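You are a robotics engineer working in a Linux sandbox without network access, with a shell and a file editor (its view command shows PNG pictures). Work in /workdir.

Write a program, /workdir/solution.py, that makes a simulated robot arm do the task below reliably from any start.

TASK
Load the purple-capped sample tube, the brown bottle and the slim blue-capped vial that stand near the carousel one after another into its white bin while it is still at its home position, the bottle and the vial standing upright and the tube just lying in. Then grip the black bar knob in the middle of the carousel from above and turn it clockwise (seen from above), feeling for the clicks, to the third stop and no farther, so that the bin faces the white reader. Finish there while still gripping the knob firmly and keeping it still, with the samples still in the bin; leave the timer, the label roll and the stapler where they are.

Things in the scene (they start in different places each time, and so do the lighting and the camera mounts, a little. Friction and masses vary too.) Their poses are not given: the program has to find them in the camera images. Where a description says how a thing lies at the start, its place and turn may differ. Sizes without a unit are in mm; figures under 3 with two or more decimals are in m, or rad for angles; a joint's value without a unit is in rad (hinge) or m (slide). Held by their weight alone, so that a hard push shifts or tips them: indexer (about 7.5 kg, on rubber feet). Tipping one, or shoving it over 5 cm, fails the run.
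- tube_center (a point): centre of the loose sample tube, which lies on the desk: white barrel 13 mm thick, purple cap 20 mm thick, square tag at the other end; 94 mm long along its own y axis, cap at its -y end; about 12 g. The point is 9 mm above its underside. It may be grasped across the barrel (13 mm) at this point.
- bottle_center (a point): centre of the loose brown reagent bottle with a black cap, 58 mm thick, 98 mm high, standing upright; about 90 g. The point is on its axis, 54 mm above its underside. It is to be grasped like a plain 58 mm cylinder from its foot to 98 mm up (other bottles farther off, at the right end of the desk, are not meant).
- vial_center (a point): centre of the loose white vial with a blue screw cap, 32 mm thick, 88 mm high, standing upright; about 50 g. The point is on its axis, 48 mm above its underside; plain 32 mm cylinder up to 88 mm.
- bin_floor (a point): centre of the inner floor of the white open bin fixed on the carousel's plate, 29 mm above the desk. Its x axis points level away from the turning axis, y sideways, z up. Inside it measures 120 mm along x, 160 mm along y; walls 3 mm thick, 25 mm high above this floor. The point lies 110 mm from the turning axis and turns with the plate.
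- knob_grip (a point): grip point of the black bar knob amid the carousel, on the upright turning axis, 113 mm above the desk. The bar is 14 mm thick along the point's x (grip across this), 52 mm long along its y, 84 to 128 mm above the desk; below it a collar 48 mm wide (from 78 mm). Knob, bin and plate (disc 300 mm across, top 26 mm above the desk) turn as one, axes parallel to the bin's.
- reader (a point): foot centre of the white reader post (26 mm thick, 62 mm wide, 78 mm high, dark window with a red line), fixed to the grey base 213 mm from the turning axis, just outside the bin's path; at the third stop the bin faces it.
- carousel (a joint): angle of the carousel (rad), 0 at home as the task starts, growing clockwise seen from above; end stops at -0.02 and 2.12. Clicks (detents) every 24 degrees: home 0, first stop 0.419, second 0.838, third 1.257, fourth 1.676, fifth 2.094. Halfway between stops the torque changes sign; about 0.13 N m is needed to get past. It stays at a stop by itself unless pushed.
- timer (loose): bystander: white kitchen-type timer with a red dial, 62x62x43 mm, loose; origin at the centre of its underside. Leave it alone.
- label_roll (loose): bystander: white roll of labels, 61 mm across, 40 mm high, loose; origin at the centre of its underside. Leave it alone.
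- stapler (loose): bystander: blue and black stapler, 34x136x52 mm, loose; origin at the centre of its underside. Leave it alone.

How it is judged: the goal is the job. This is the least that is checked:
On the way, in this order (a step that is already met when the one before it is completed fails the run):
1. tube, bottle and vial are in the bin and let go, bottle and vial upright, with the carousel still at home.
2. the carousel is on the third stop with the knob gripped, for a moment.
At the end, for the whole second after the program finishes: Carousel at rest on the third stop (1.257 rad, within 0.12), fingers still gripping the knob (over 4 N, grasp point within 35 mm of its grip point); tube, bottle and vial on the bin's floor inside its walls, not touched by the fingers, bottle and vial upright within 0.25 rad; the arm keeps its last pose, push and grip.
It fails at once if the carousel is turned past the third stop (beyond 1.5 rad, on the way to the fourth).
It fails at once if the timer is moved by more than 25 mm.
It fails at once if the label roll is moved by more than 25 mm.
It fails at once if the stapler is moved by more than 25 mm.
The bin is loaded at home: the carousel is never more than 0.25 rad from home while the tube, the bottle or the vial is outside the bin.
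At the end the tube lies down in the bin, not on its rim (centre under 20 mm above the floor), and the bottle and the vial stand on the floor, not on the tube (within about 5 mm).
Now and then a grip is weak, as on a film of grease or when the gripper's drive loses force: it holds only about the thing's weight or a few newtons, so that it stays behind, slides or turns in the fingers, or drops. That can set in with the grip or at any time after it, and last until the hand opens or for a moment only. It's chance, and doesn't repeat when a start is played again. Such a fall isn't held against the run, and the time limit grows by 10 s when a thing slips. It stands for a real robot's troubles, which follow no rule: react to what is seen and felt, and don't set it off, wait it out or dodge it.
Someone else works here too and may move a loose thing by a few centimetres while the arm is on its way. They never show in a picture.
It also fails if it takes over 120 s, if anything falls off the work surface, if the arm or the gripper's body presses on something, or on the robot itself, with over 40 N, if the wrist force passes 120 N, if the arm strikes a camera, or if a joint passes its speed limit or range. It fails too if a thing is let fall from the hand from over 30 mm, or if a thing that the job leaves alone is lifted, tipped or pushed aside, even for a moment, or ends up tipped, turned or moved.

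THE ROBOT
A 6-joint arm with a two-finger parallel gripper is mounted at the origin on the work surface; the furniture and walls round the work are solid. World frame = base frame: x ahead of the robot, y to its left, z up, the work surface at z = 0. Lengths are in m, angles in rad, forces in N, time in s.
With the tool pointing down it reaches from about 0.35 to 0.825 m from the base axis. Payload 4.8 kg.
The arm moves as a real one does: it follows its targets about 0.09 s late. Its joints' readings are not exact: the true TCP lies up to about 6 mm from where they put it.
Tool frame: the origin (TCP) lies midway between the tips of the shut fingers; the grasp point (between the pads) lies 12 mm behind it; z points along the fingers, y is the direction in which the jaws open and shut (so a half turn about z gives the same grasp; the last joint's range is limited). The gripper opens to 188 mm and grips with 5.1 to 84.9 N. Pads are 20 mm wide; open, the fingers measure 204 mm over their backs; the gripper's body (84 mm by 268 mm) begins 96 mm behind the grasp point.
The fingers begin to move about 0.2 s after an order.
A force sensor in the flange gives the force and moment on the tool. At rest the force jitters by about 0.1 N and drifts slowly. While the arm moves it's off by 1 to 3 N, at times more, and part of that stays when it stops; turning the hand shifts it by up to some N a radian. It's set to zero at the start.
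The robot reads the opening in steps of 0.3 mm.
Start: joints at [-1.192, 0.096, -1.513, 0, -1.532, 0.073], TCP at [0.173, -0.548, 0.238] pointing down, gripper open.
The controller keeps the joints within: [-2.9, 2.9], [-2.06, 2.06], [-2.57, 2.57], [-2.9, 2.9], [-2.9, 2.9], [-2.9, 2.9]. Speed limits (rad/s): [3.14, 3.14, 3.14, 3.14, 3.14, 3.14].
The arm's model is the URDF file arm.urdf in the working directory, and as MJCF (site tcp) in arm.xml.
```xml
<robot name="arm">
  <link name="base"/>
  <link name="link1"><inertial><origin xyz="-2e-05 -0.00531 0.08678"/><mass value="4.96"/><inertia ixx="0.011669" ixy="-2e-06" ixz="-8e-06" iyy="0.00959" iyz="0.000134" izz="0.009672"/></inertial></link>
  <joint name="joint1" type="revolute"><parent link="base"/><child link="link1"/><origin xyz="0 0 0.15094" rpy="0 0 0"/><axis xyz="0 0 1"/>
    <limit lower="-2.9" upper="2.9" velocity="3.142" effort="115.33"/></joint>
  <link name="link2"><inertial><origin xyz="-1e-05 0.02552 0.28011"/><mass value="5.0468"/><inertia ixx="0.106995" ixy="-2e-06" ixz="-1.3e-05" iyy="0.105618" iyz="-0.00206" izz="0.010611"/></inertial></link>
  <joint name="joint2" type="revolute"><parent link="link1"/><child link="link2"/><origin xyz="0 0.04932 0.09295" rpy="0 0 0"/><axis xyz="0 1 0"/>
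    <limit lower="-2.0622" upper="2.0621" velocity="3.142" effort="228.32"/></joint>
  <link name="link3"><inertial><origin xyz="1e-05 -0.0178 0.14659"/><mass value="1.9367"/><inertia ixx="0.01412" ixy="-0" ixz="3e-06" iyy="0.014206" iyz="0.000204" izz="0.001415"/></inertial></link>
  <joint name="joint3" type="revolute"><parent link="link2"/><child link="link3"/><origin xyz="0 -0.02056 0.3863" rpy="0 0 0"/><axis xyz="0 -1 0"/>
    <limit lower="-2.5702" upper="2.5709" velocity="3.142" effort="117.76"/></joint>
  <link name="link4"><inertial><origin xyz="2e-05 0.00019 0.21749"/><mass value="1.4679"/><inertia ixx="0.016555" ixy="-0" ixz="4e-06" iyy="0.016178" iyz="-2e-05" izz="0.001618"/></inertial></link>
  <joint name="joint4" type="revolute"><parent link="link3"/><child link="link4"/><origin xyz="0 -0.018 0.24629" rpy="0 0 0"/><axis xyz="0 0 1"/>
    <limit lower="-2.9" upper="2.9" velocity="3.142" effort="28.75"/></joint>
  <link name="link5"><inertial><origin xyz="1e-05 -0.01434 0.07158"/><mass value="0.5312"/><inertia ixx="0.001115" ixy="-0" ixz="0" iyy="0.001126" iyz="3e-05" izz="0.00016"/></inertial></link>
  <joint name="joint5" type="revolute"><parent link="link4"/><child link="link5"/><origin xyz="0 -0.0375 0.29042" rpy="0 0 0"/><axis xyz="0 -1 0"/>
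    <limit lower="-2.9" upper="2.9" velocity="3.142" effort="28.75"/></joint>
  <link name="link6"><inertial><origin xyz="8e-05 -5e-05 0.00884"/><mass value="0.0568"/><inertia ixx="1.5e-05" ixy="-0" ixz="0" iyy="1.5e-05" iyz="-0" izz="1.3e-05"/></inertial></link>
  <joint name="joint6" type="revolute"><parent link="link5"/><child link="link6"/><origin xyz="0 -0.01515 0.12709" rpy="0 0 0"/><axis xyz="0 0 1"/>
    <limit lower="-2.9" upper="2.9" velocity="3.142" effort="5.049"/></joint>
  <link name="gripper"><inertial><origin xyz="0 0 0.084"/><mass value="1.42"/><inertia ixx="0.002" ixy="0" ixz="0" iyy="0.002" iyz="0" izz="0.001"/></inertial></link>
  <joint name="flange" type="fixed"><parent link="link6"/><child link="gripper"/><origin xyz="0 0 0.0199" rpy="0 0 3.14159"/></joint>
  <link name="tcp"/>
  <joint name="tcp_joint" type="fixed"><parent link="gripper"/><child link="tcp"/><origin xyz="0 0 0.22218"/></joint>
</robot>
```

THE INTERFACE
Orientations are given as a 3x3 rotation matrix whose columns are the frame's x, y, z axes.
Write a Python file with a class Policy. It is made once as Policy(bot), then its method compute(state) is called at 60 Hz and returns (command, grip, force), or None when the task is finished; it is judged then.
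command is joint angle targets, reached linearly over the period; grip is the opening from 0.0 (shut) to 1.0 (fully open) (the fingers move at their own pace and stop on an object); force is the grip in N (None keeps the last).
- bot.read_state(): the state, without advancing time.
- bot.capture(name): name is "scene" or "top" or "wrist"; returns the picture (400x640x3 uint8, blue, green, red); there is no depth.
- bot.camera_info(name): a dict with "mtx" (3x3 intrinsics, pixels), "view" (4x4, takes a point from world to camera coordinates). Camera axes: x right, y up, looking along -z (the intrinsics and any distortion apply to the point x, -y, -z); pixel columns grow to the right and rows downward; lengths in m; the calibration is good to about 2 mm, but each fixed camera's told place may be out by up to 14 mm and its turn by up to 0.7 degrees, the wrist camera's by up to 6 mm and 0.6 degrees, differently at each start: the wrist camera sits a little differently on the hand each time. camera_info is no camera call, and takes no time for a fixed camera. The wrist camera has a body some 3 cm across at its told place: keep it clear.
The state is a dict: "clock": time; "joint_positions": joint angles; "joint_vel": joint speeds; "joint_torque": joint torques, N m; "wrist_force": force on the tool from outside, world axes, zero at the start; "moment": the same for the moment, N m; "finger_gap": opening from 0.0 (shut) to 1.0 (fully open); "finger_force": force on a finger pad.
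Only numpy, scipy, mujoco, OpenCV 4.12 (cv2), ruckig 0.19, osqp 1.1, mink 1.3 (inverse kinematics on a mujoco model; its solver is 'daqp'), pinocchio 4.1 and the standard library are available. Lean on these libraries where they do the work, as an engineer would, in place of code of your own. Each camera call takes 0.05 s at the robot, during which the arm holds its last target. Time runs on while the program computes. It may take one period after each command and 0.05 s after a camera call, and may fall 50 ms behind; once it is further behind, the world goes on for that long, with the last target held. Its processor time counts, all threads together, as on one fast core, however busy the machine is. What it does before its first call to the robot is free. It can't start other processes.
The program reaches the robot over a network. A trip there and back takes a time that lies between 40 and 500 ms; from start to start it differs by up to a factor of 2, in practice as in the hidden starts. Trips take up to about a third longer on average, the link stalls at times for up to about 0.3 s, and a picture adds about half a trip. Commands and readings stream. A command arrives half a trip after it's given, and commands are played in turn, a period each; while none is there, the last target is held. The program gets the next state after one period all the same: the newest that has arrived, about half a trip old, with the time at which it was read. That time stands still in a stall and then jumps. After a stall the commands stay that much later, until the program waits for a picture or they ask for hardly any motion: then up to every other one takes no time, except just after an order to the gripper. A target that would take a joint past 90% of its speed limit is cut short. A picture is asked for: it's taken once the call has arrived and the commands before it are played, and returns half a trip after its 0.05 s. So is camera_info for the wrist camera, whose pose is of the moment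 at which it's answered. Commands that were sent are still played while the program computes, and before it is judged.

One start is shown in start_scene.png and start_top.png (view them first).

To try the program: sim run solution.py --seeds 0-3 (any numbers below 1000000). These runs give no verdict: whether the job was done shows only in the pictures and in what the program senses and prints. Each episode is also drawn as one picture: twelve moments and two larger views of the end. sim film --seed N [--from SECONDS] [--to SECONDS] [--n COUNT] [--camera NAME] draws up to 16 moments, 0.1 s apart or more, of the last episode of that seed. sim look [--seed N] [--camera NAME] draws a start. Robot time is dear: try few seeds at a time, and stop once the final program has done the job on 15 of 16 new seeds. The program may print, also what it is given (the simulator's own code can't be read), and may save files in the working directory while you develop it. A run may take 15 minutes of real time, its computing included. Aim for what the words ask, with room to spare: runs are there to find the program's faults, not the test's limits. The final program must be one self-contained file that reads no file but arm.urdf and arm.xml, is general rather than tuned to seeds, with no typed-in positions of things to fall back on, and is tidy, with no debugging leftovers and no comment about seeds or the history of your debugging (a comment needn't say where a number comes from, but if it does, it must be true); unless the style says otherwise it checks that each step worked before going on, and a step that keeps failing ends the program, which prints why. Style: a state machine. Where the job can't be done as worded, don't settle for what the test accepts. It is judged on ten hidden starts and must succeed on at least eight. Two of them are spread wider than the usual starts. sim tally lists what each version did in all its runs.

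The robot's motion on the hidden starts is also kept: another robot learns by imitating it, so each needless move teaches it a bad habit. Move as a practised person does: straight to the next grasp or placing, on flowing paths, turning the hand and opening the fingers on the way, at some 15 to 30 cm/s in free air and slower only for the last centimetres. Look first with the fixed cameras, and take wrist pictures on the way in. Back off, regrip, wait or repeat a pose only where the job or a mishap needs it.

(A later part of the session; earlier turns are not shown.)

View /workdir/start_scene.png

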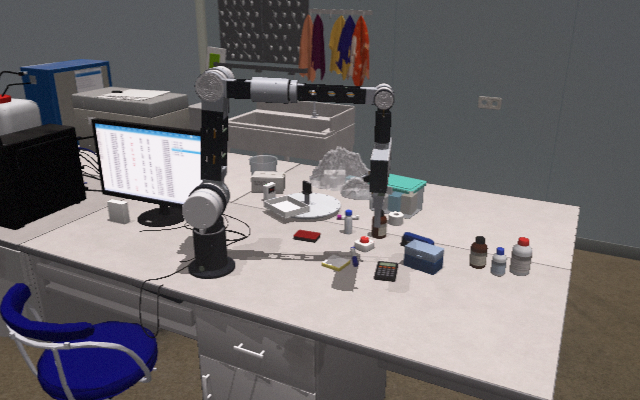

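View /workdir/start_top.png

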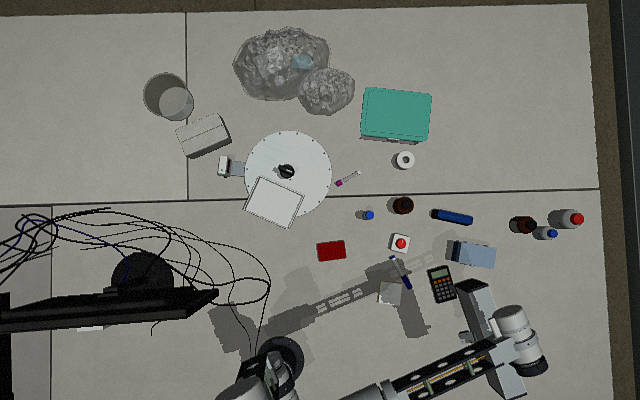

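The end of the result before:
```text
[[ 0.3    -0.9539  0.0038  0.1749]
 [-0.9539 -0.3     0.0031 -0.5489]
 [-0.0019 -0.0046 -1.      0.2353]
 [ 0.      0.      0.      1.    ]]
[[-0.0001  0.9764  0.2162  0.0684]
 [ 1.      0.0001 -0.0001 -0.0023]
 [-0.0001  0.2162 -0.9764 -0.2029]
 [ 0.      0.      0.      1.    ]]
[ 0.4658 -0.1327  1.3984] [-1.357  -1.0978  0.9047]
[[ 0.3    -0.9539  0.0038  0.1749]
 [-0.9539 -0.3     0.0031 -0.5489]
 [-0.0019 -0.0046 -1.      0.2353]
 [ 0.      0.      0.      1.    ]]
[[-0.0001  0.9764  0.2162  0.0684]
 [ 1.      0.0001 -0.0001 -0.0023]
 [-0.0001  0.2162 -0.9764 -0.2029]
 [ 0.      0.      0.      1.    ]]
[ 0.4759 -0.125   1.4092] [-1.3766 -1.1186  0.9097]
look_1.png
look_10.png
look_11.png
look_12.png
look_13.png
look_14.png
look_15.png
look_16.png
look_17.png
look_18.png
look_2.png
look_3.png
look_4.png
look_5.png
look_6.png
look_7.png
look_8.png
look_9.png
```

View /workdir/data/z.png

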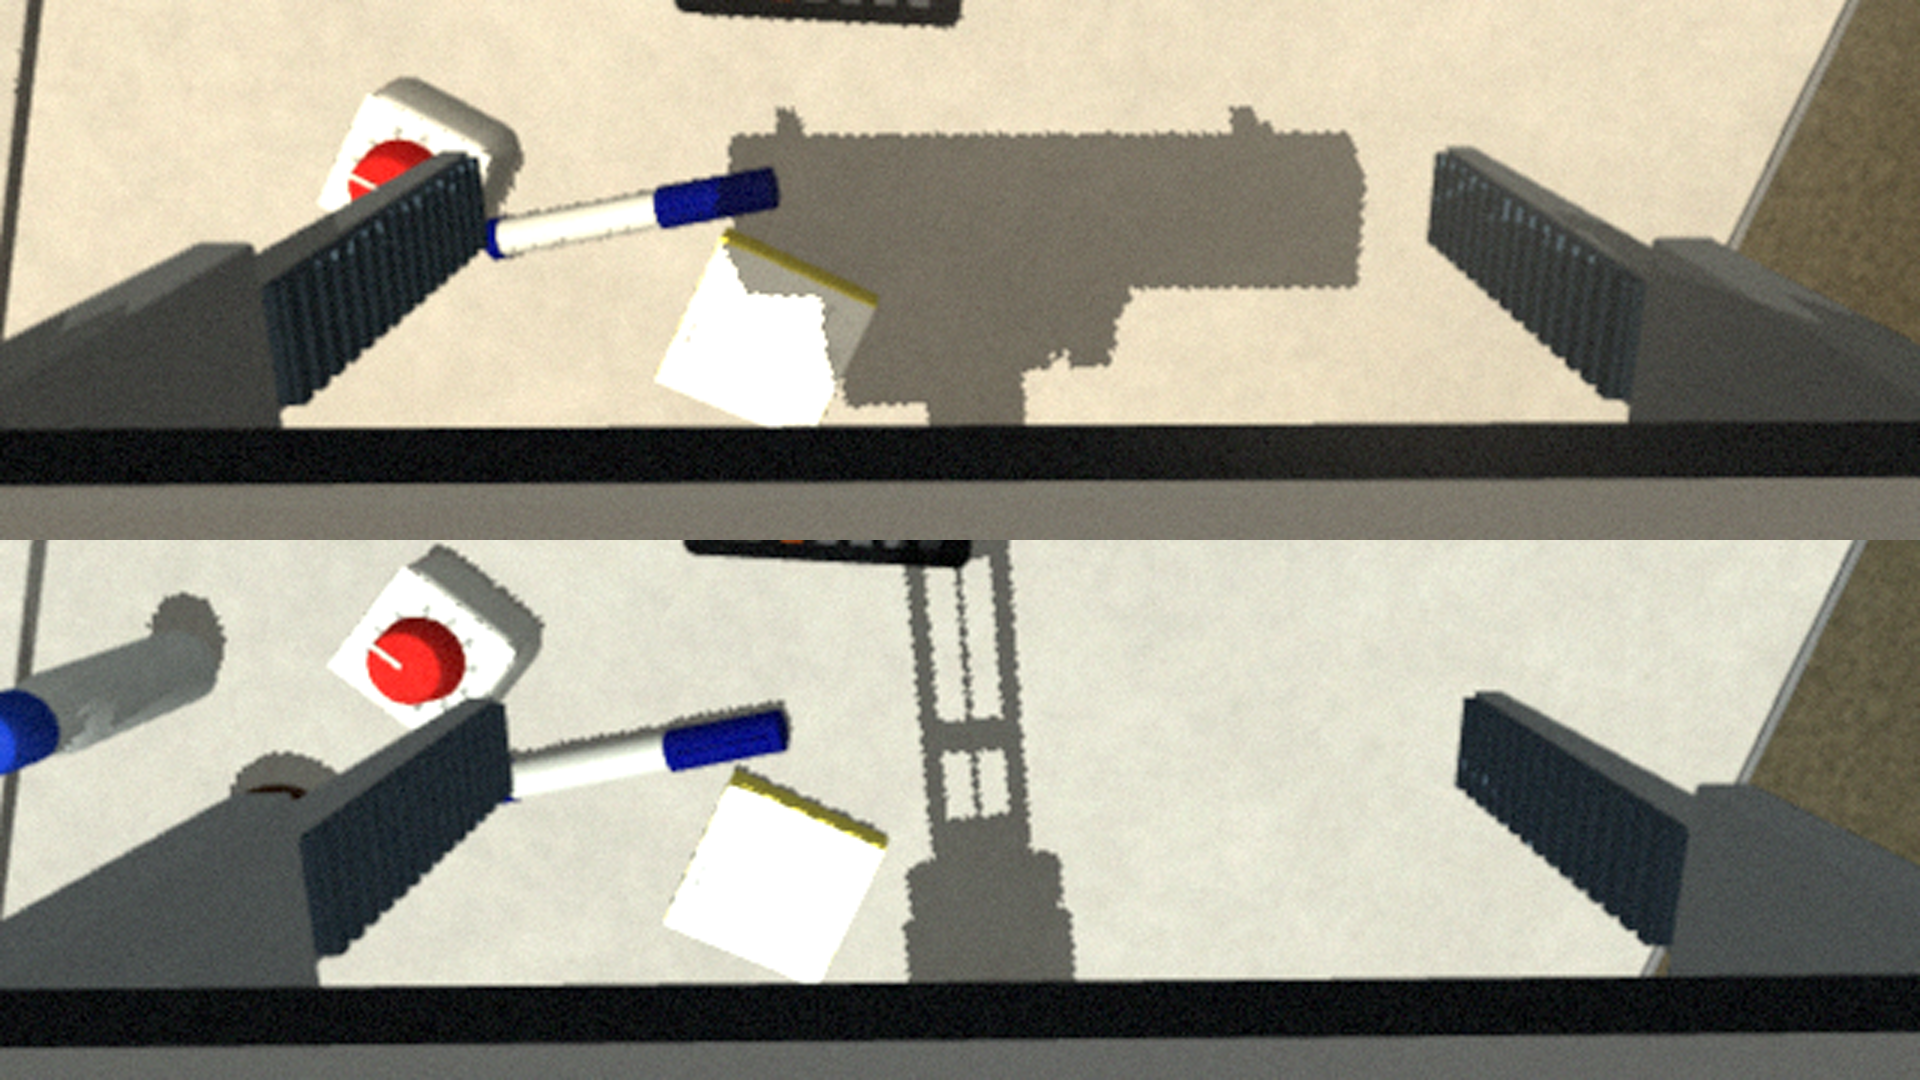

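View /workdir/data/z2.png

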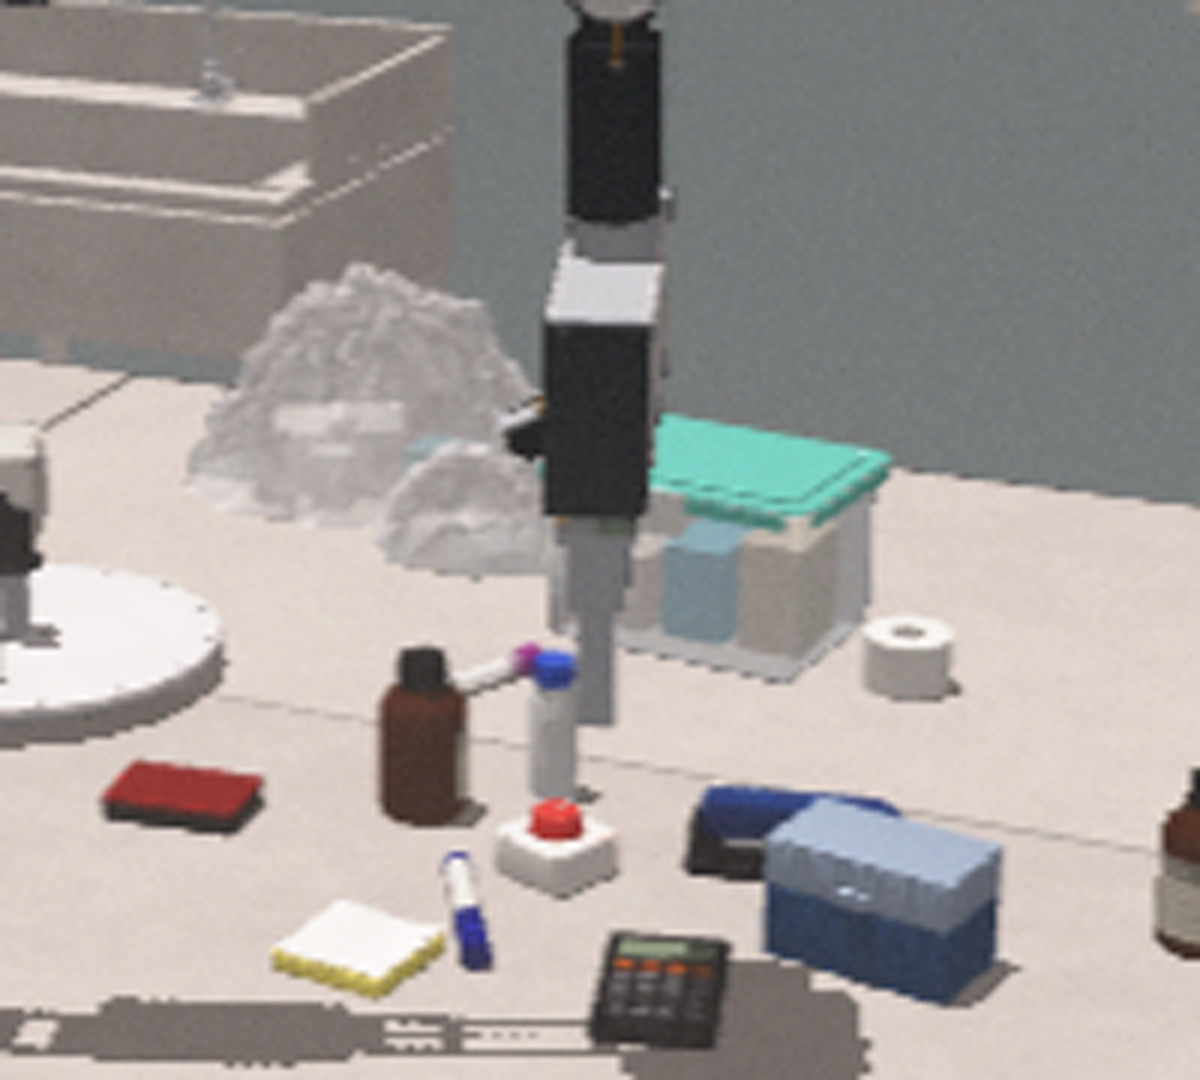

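```bash
cd /workdir; time (for i in $(seq 16 47); do f=$(sim look --seed $i --camera top | awk '{print $2}'); mv $f data/top_$i.png; done; for i in $(seq 0 19); do f=$(sim look --seed $i --camera wrist | awk '{print $2}'); mv $f data/wrist_$i.png; done)
python3 -c "
import cv2,numpy as np
ims=[cv2.imread(f'data/top_{i}.png') for i in range(16,48)]
c=[i[70:310,160:540] for i in ims]+[0*ims[0][70:310,160:540]]*3
cv2.imwrite('data/m.png',np.vstack([np.hstack(c[r*5:r*5+5]) for r in range(7)]))
ims=[cv2.imread(f'data/wrist_{i}.png') for i in range(20)]
c=[i[150:400] for i in ims]
cv2.imwrite('data/z.png',np.vstack([np.hstack(c[r*3:r*3+3]) for r in range(6)]))
"
```

View /workdir/data/m.png

View /workdir/data/z.png

```text

real	3m31.741s
user	0m2.724s
sys	0m0.915s
```

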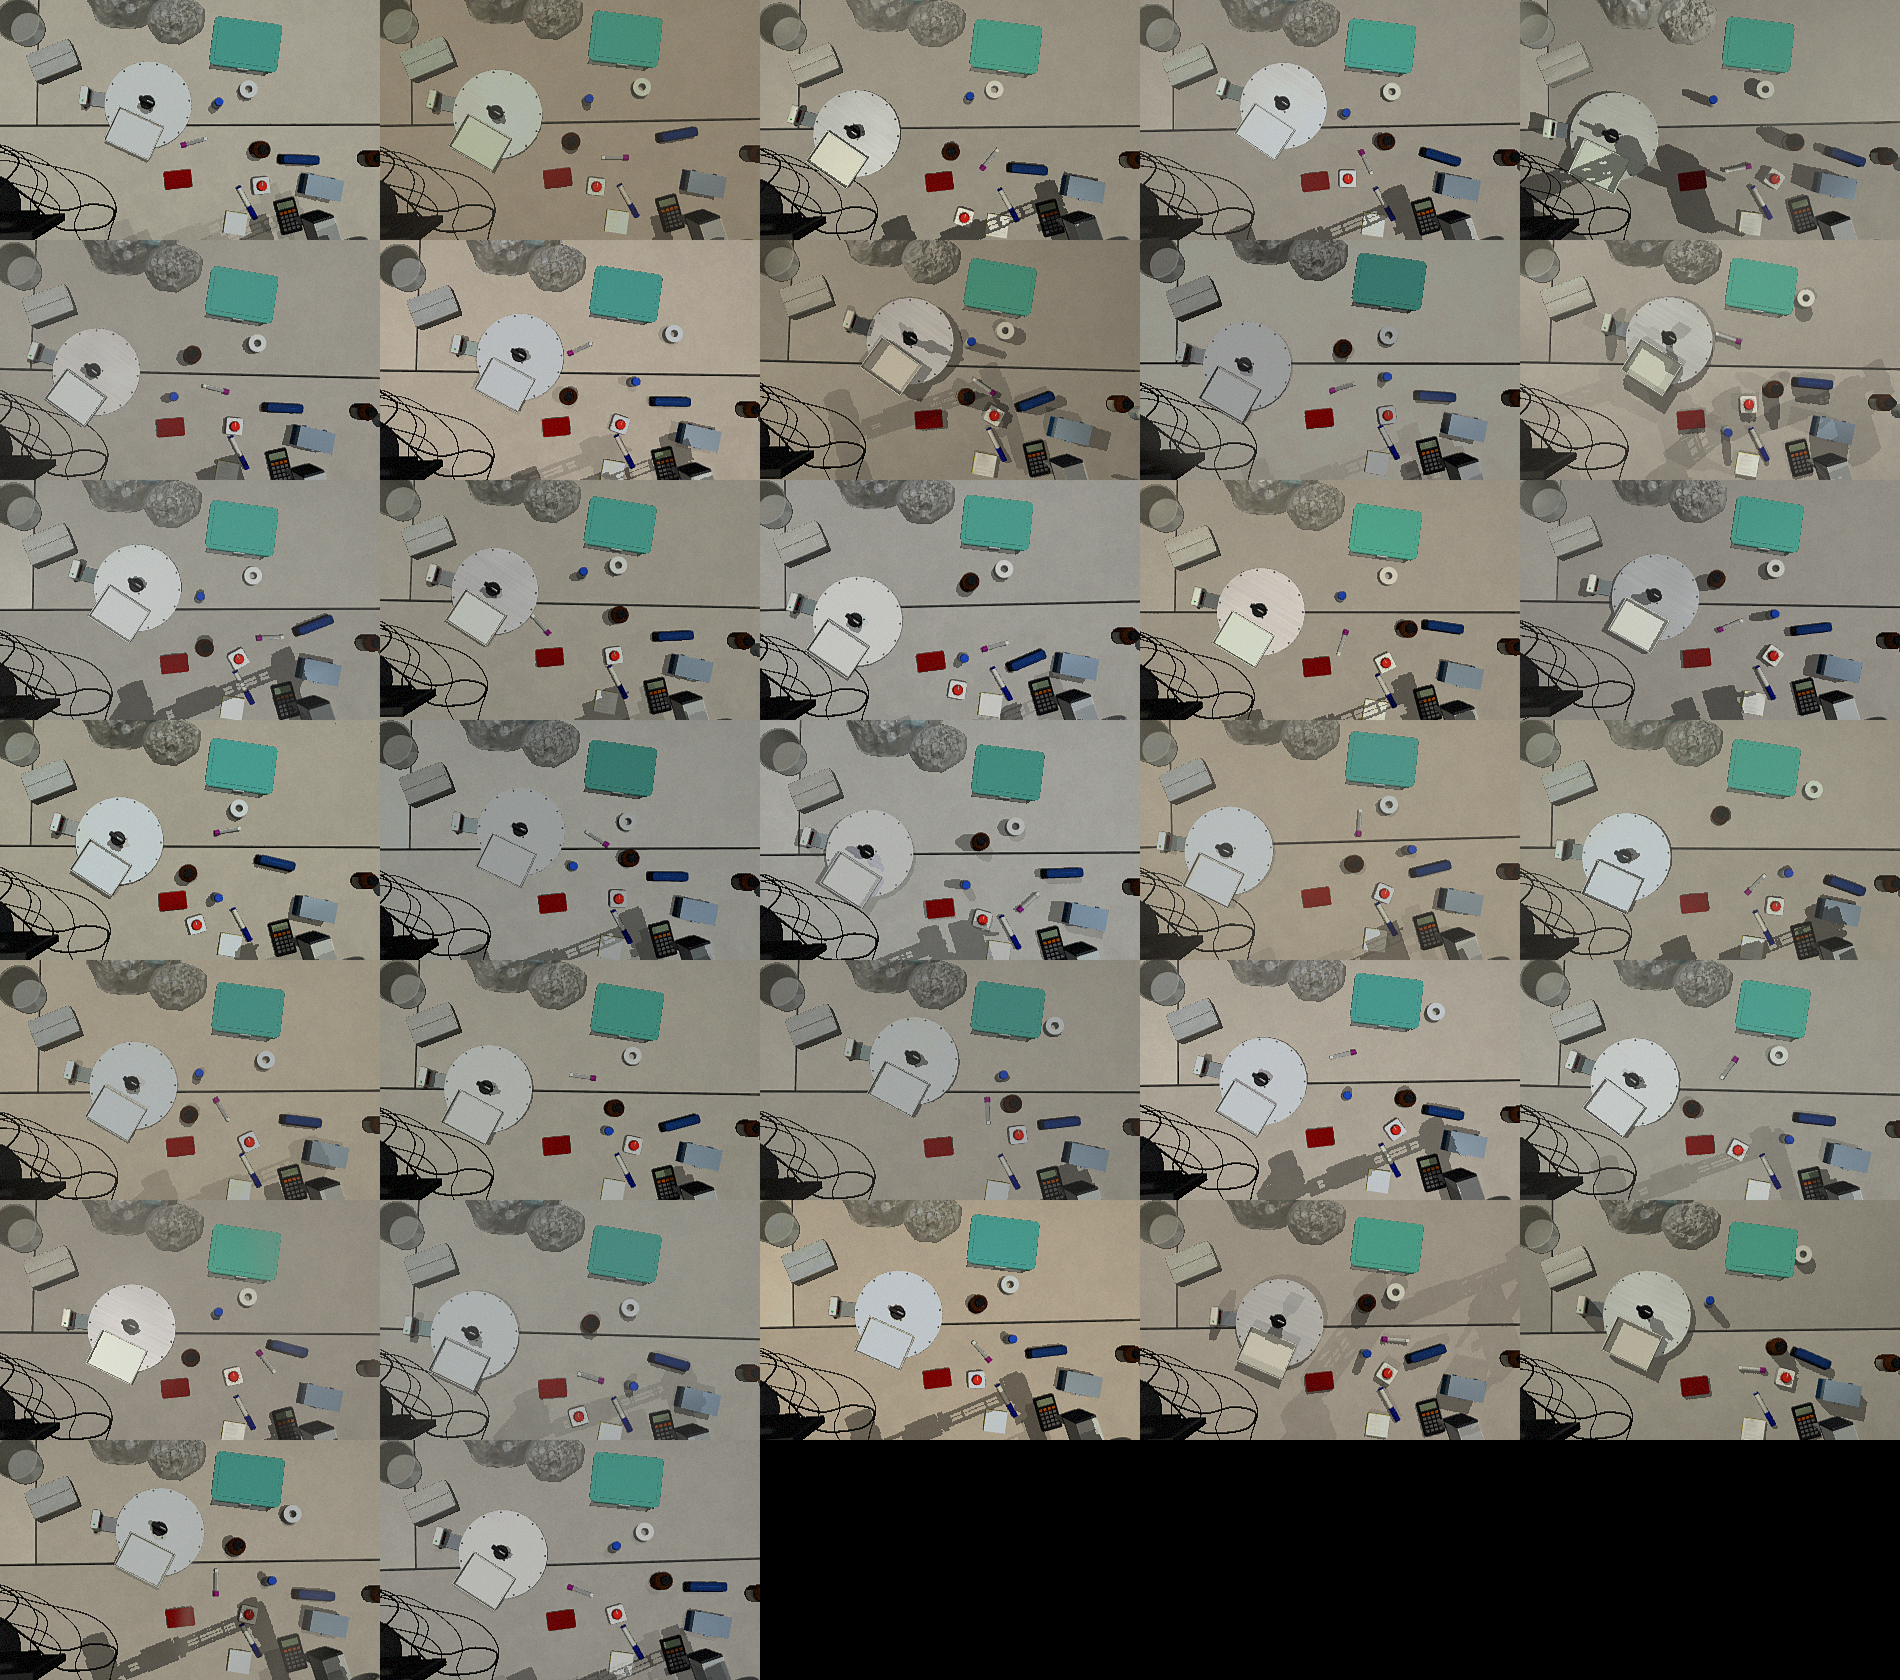

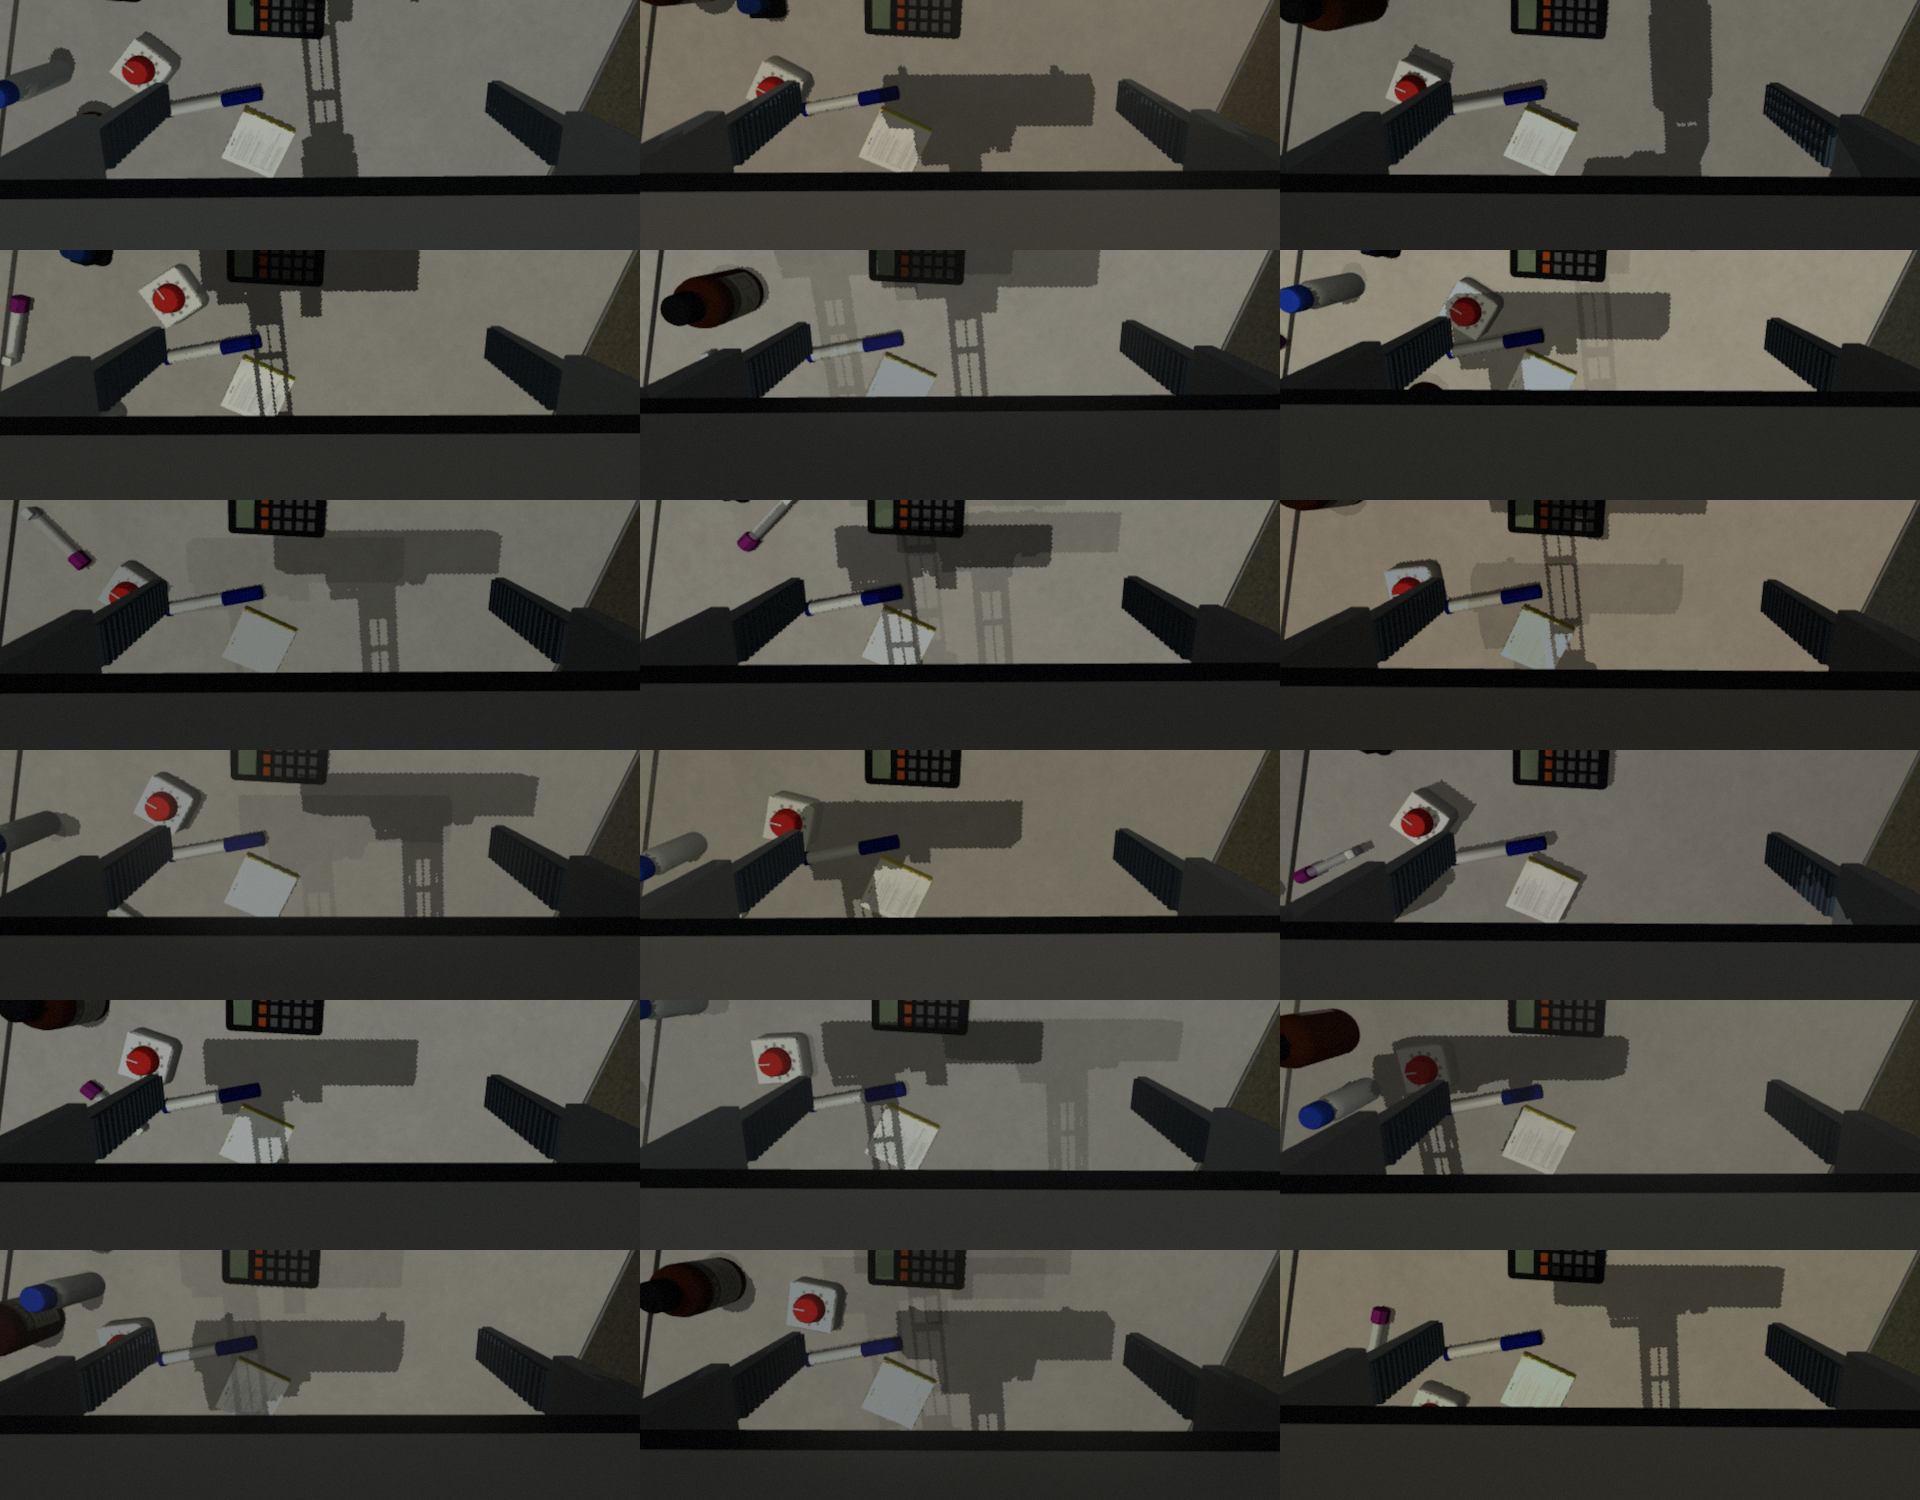

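```bash
cd /workdir; cat > dev/g2.py <<'E'
import numpy as np, pickle, glob, cv2
np.set_printoptions(precision=4,suppress=True)
p=pickle.load(open(sorted(glob.glob('data/probe*'))[1],'rb'))
print(np.abs(p['top'].astype(int)-cv2.imread('data/top_0.png')).mean())
def ray(c,u,v):
    i=p[c+'_info'];T=np.linalg.inv(i['view']);K=i['mtx']
    d=np.array([(u-K[0,2])/K[0,0],-(v-K[1,2])/K[1,1],-1]);return T[:3,3],T[:3,:3]@d
def hit(c,u,v,z):
    o,d=ray(c,u,v);return o+d*(z-o[2])/d[2]
def tri(a,b):
    o1,d1=ray('top',*a);o2,d2=ray('scene',*b)
    t=np.linalg.lstsq(np.c_[d1,-d2],o2-o1,rcond=None)[0];return o1+t[0]*d1,o2+t[1]*d2
Z=lambda x,y:(190+x/5-.5,100+y/5-.5); S=lambda x,y:(280+x/6-.5,100+y/6-.5)
for n,x,y,z in [('cap',925,315,.01),('tag',876,415,.01),('vial',1088,597,.088),('bottle',985,685,.098),('knob',400,502,.08),('disc',414,510,.026),('b1',272,490,.054),('b2',478,638,.054),('b3',357,795,.054),('b4',153,640,.054),('reader',92,402,.078)]:
    print(n,hit('top',*Z(x,y),z))
print('vial',tri(Z(1088,597),S(553,657)));print('bottle',tri(Z(985,685),S(422,652)));print('box',tri(Z(1250,235),S(810,512)),tri(Z(925,190),S(545,470)));print('roll',tri(Z(1312,186),S(908,632)))
print('timer',tri(Z(1138,765),S(557,805)))
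E
python3 dev/g2.py
python3 -c "
import cv2,numpy as np
a=cv2.imread('data/wrist_12.png')
z=[cv2.resize(cv2.convertScaleAbs(a[215:345,x:x+190],alpha=2.5),None,fx=7,fy=7,interpolation=cv2.INTER_NEAREST) for x in (0,450)]
cv2.imwrite('data/z.png',np.vstack(z))"
```

View /workdir/data/z.png

```text
2.99771484375
cap [ 0.6833 -0.3044  0.01  ]
tag [ 0.6148 -0.2703  0.01  ]
vial [ 0.4895 -0.3972  0.088 ]
bottle [ 0.4338 -0.3289  0.098 ]
knob [0.5523 0.0451 0.08  ]
disc [0.55   0.0426 0.026 ]
b1 [0.5619 0.1328 0.054 ]
b2 [ 0.4642 -0.0031  0.054 ]
b3 [0.3619 0.0758 0.054 ]
b4 [0.4635 0.2102 0.054 ]
reader [0.618  0.2454 0.078 ]
vial (array([ 0.4895, -0.3964,  0.0914]), array([ 0.4936, -0.4051,  0.0932]))
bottle (array([ 0.4341, -0.3276,  0.1067]), array([ 0.4381, -0.3358,  0.1079]))
box (array([ 0.7164, -0.4946,  0.1248]), array([ 0.7224, -0.5087,  0.1299])) (array([ 0.7454, -0.2904,  0.1252]), array([ 0.7505, -0.3012,  0.1276]))
roll (array([ 0.7676, -0.5647,  0.0292]), array([ 0.7693, -0.5689,  0.0309]))
timer (array([ 0.3788, -0.4388,  0.0392]), array([ 0.3839, -0.4494,  0.0412]))
```

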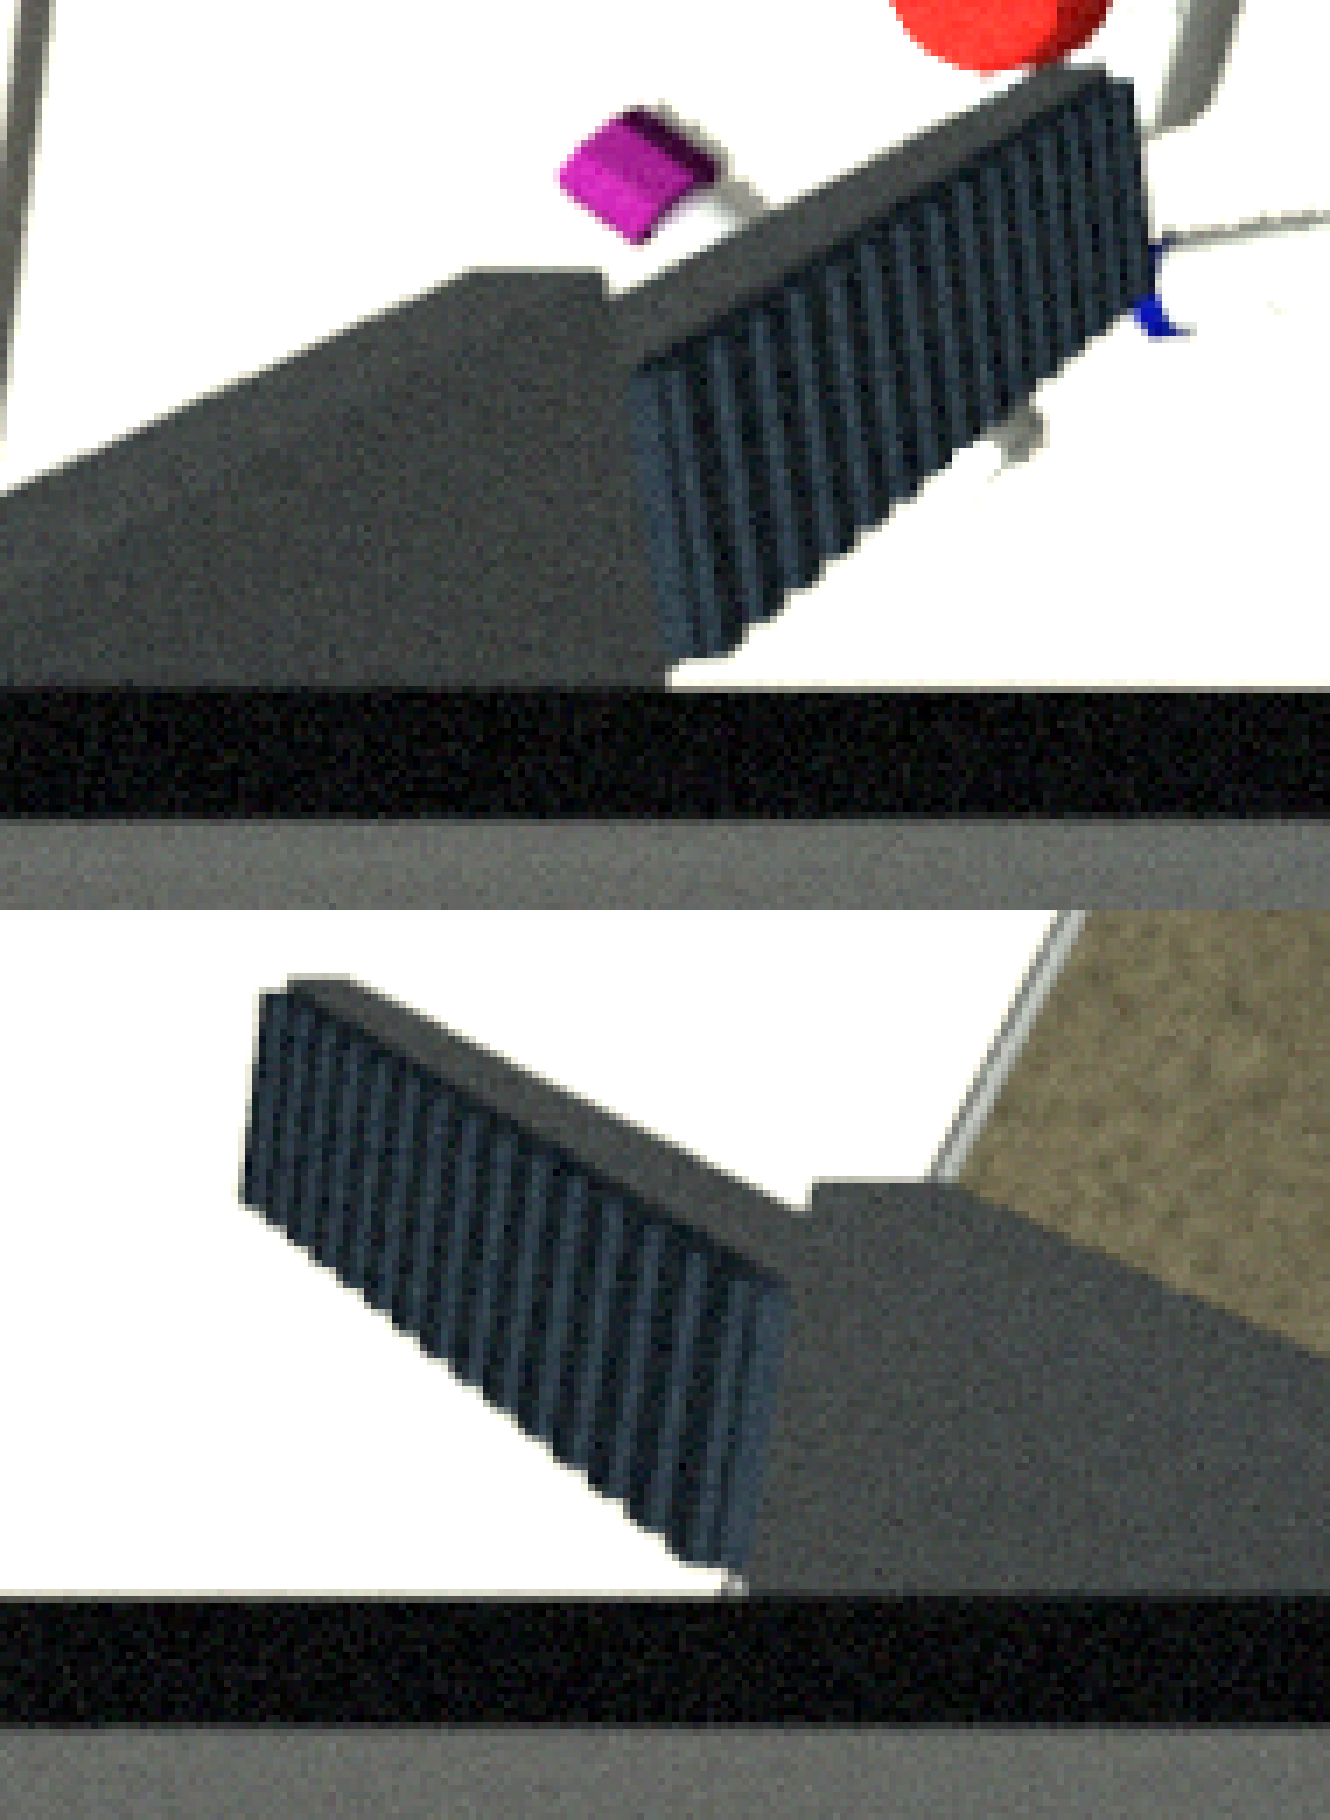

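```bash
cd /workdir; cat > dev/explore.py <<'E'
import numpy as np, cv2, pickle, mujoco, mink
from scipy.spatial.transform import Rotation as Rot
class Policy:
    def __init__(s, bot):
        s.bot=bot; s.m=mujoco.MjModel.from_xml_path('/workdir/arm.xml'); s.c=mink.Configuration(s.m)
        s.task=mink.FrameTask('tcp','site',1.,.3); s.log=[]; s.pics=[]; s.g=1.; s.gen=s.run()
    def ik(s,p):
        R=Rot.from_euler('ZX',[p[3],np.pi]).as_matrix()
        s.task.set_target(mink.SE3.from_rotation_and_translation(mink.SO3.from_matrix(R),p[:3]))
        for _ in range(2): s.c.integrate_inplace(mink.solve_ik(s.c,[s.task],1.,'daqp',damping=1e-8),1.)
        s.p=p; return s.c.q.copy()
    def go(s,p,T):
        a=s.p.copy(); p=np.array(p,float); n=int(T*60)
        for i in range(1,n+1):
            u=i/n; yield s.ik(a+(p-a)*u**3*(10-15*u+6*u*u))
    def wait(s,T):
        for i in range(int(T*60)): yield s.c.q.copy()
    def pic(s,name,cams=('wrist',)):
        for c in cams:
            im=s.bot.capture(c); st=s.bot.read_state()
            s.pics.append(dict(name=name,cam=c,im=im,st=st,info=s.bot.camera_info(c) if c!='wrist' else None,p=s.p.copy()))
    def run(s):
        s.c.update(s.st['joint_positions']); T=s.c.get_transform_frame_to_world('tcp','site').as_matrix()
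        s.p=np.r_[T[:3,3],np.arctan2(T[1,0],T[0,0])]
        s.pic('start',('top','wrist'))
        s.g=.036/.188
        yield from s.go([.655,-.289,.16,-.46],2.4); s.pic('tube_hi_now'); yield from s.wait(.3); s.pic('tube_hi',('wrist','scene'))
        yield from s.go([.655,-.289,.07,-.46],.9); yield from s.wait(.2); s.pic('tube_lo')
        s.g=0
        yield from s.go([.57,-.25,.05,-.46],.9); yield from s.go([.57,-.25,.009,-.46],.8); yield from s.wait(.4); s.pic('desk')
        f0=s.st['wrist_force'][2]
        while s.st['wrist_force'][2]-f0<4 and s.p[2]>-.01: yield s.ik(s.p-[0,0,.005/60,0])
        yield from s.wait(.6)
        s.g=.085/.188
        yield from s.go([.57,-.25,.15,-.46],1.)
        yield from s.go([.434,-.329,.14,-.6],1.1); yield from s.wait(.2); s.pic('bottle',('wrist','scene'))
        s.g=.06/.188
        yield from s.go([.49,-.397,.12,-.6],.9); yield from s.wait(.2); s.pic('vial')
        s.g=.013/.188
        yield from s.go([.463,.104,.16,-.61],2.5); yield from s.wait(.2); s.pic('bin',('wrist','top','scene'))
        s.g=.045/.188
        yield from s.go([.55,.043,.16,.96],1.5); yield from s.wait(.2); s.pic('knob',('wrist','top','scene'))
    def compute(s, st):
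        s.st=st
        q=next(s.gen,None)
        if q is None:
            pickle.dump(dict(log=s.log,pics=s.pics),open('/workdir/data/ex0.pkl','wb')); return None
        s.log.append((st,q,s.g,s.p.copy()))
        return q,s.g,20.
E
sim run dev/explore.py --seeds 0; python3 -c "
import pickle,cv2,numpy as np
d=pickle.load(open('data/ex0.pkl','rb'))
c=[p['im'] for p in d['pics']][2:]; print([(p['name'],p['cam']) for p in d['pics']][2:])
c+=[0*c[0]]*3
cv2.imwrite('data/z.png',np.vstack([np.hstack(c[r*3:r*3+3]) for r in range(5)]))"
```

View /workdir/data/z.png

```text
seed 0: ran (26.72 s)
  peaks (forces smoothed over 0.04 s; joint_speed as a share of its limit): {'wrist_N': 15.14, 'joint_speed': 0.68}
seed 0 drawn, picture: /workdir/pics/film_3_0.png
1 run
[('tube_hi_now', 'wrist'), ('tube_hi', 'wrist'), ('tube_hi', 'scene'), ('tube_lo', 'wrist'), ('desk', 'wrist'), ('bottle', 'wrist'), ('bottle', 'scene'), ('vial', 'wrist'), ('bin', 'wrist'), ('bin', 'top'), ('bin', 'scene'), ('knob', 'wrist'), ('knob', 'top'), ('knob', 'scene')]
```

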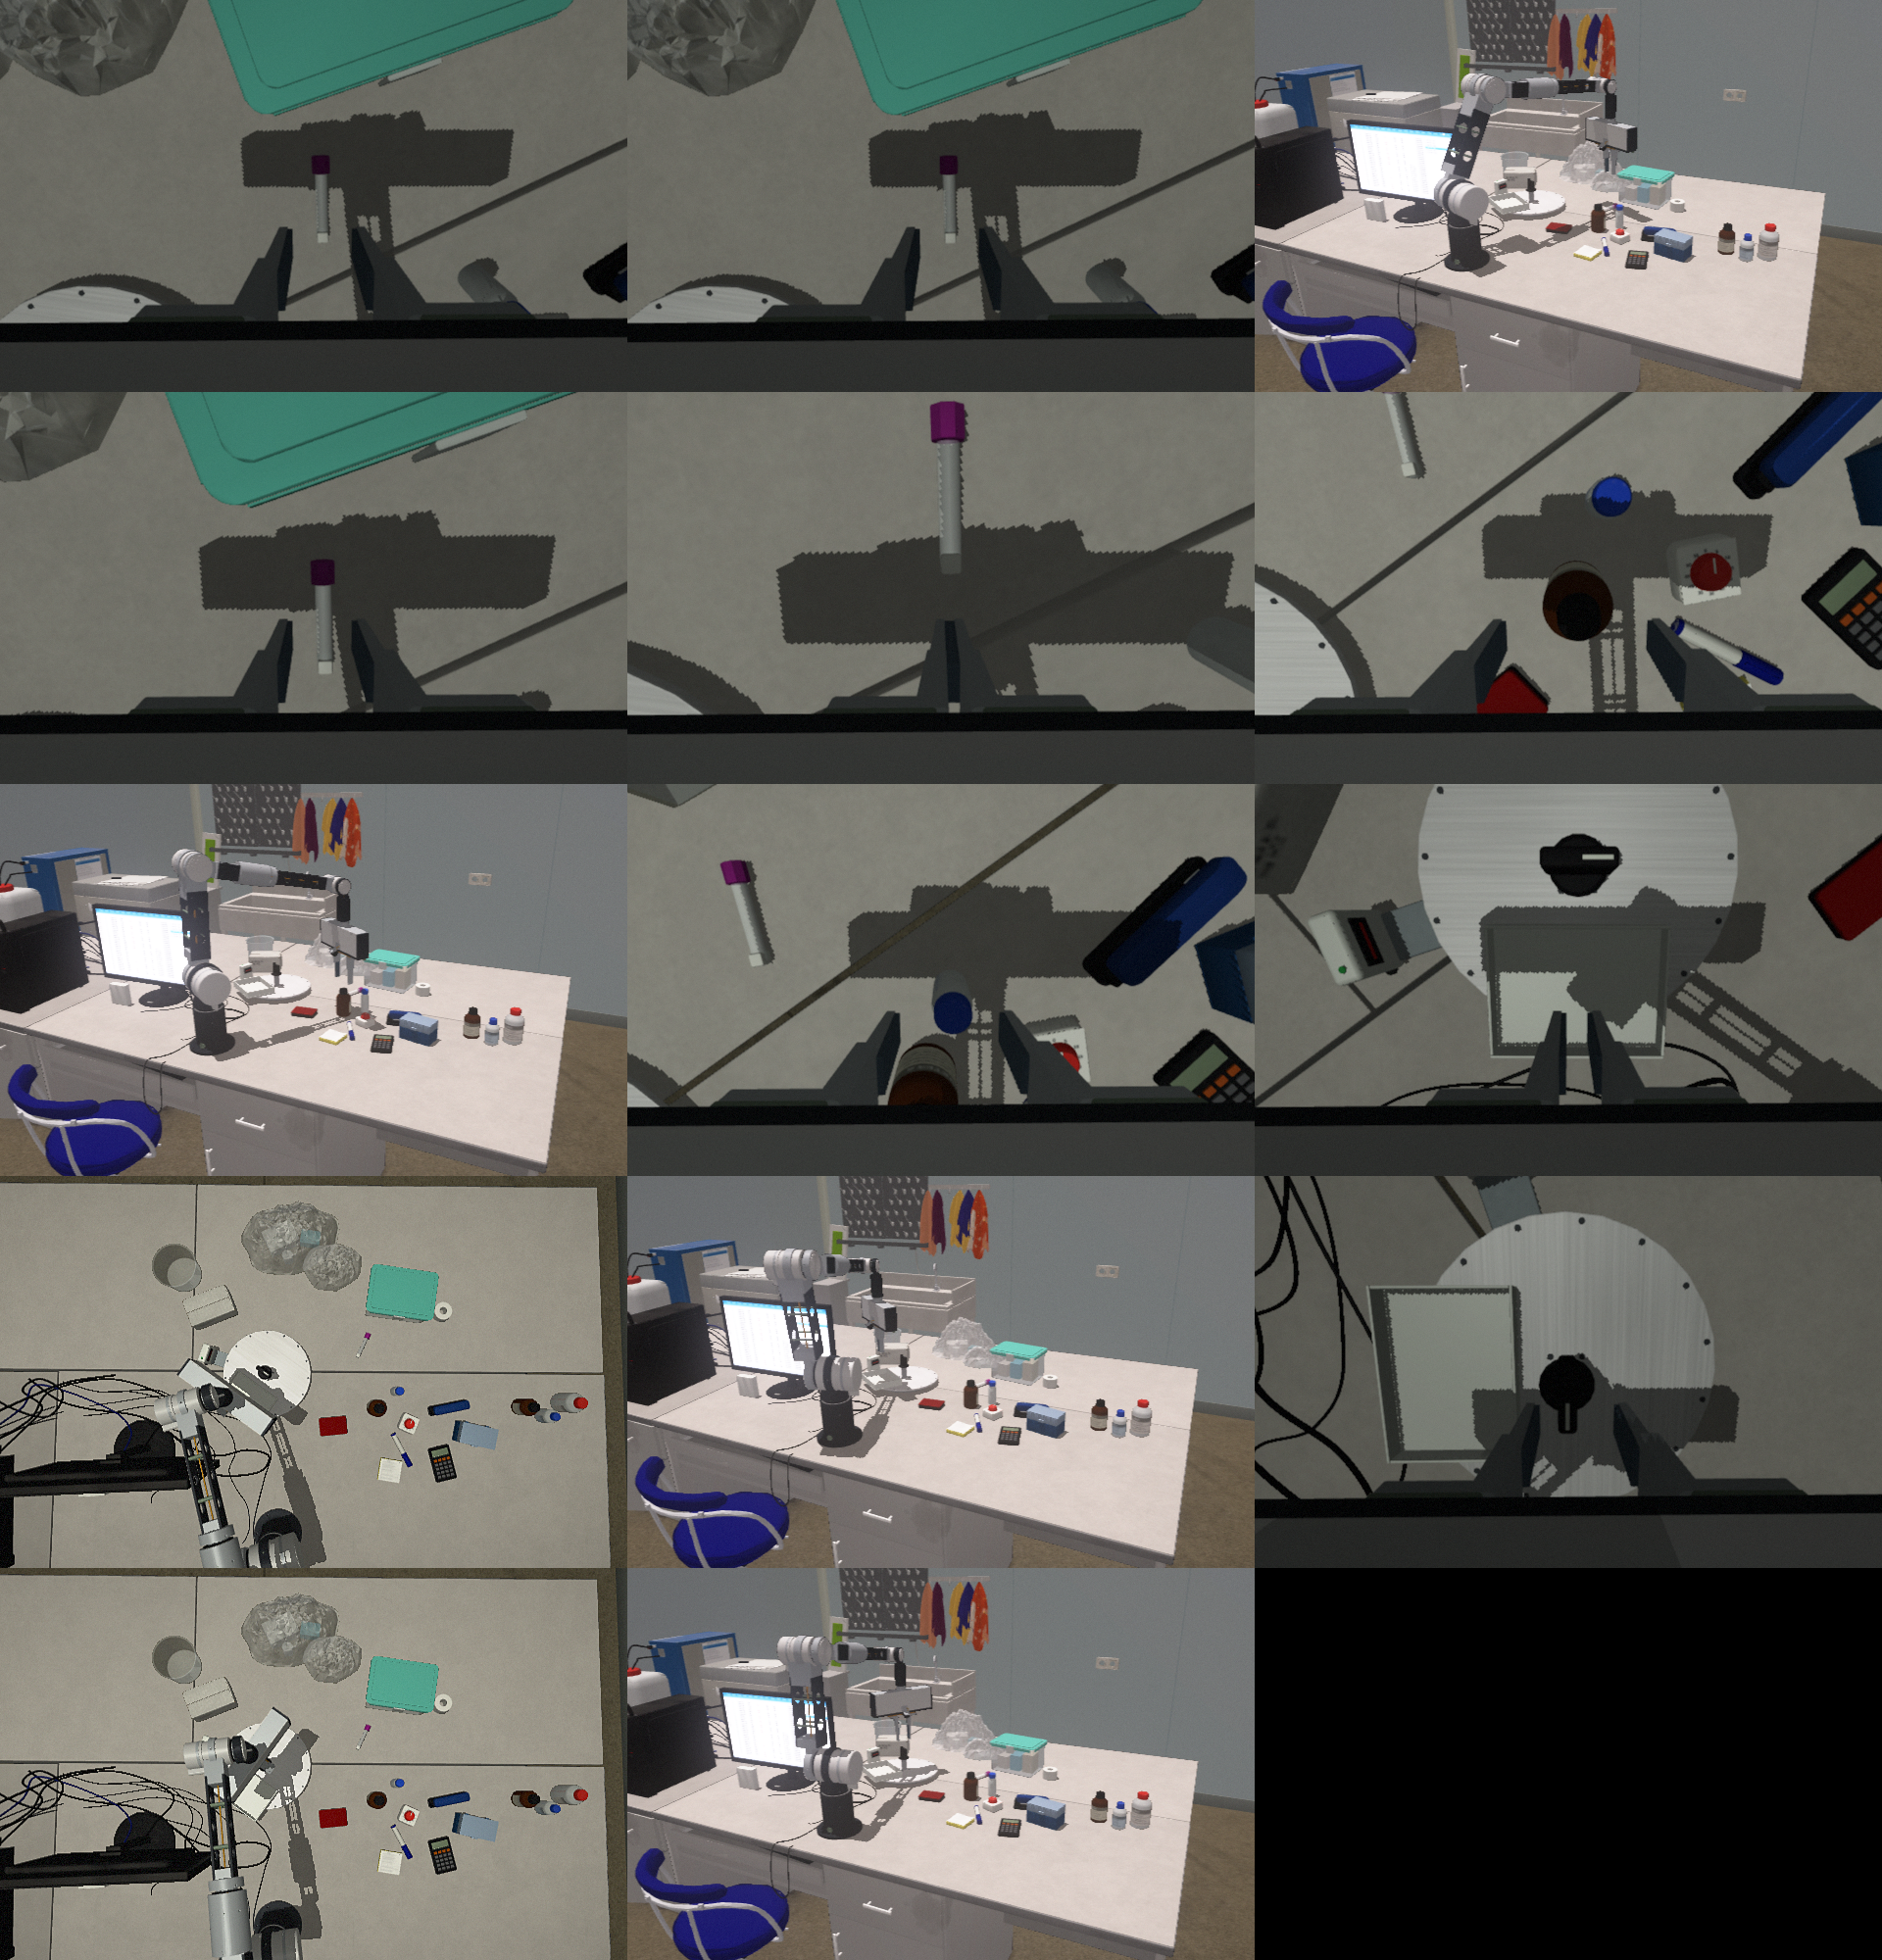

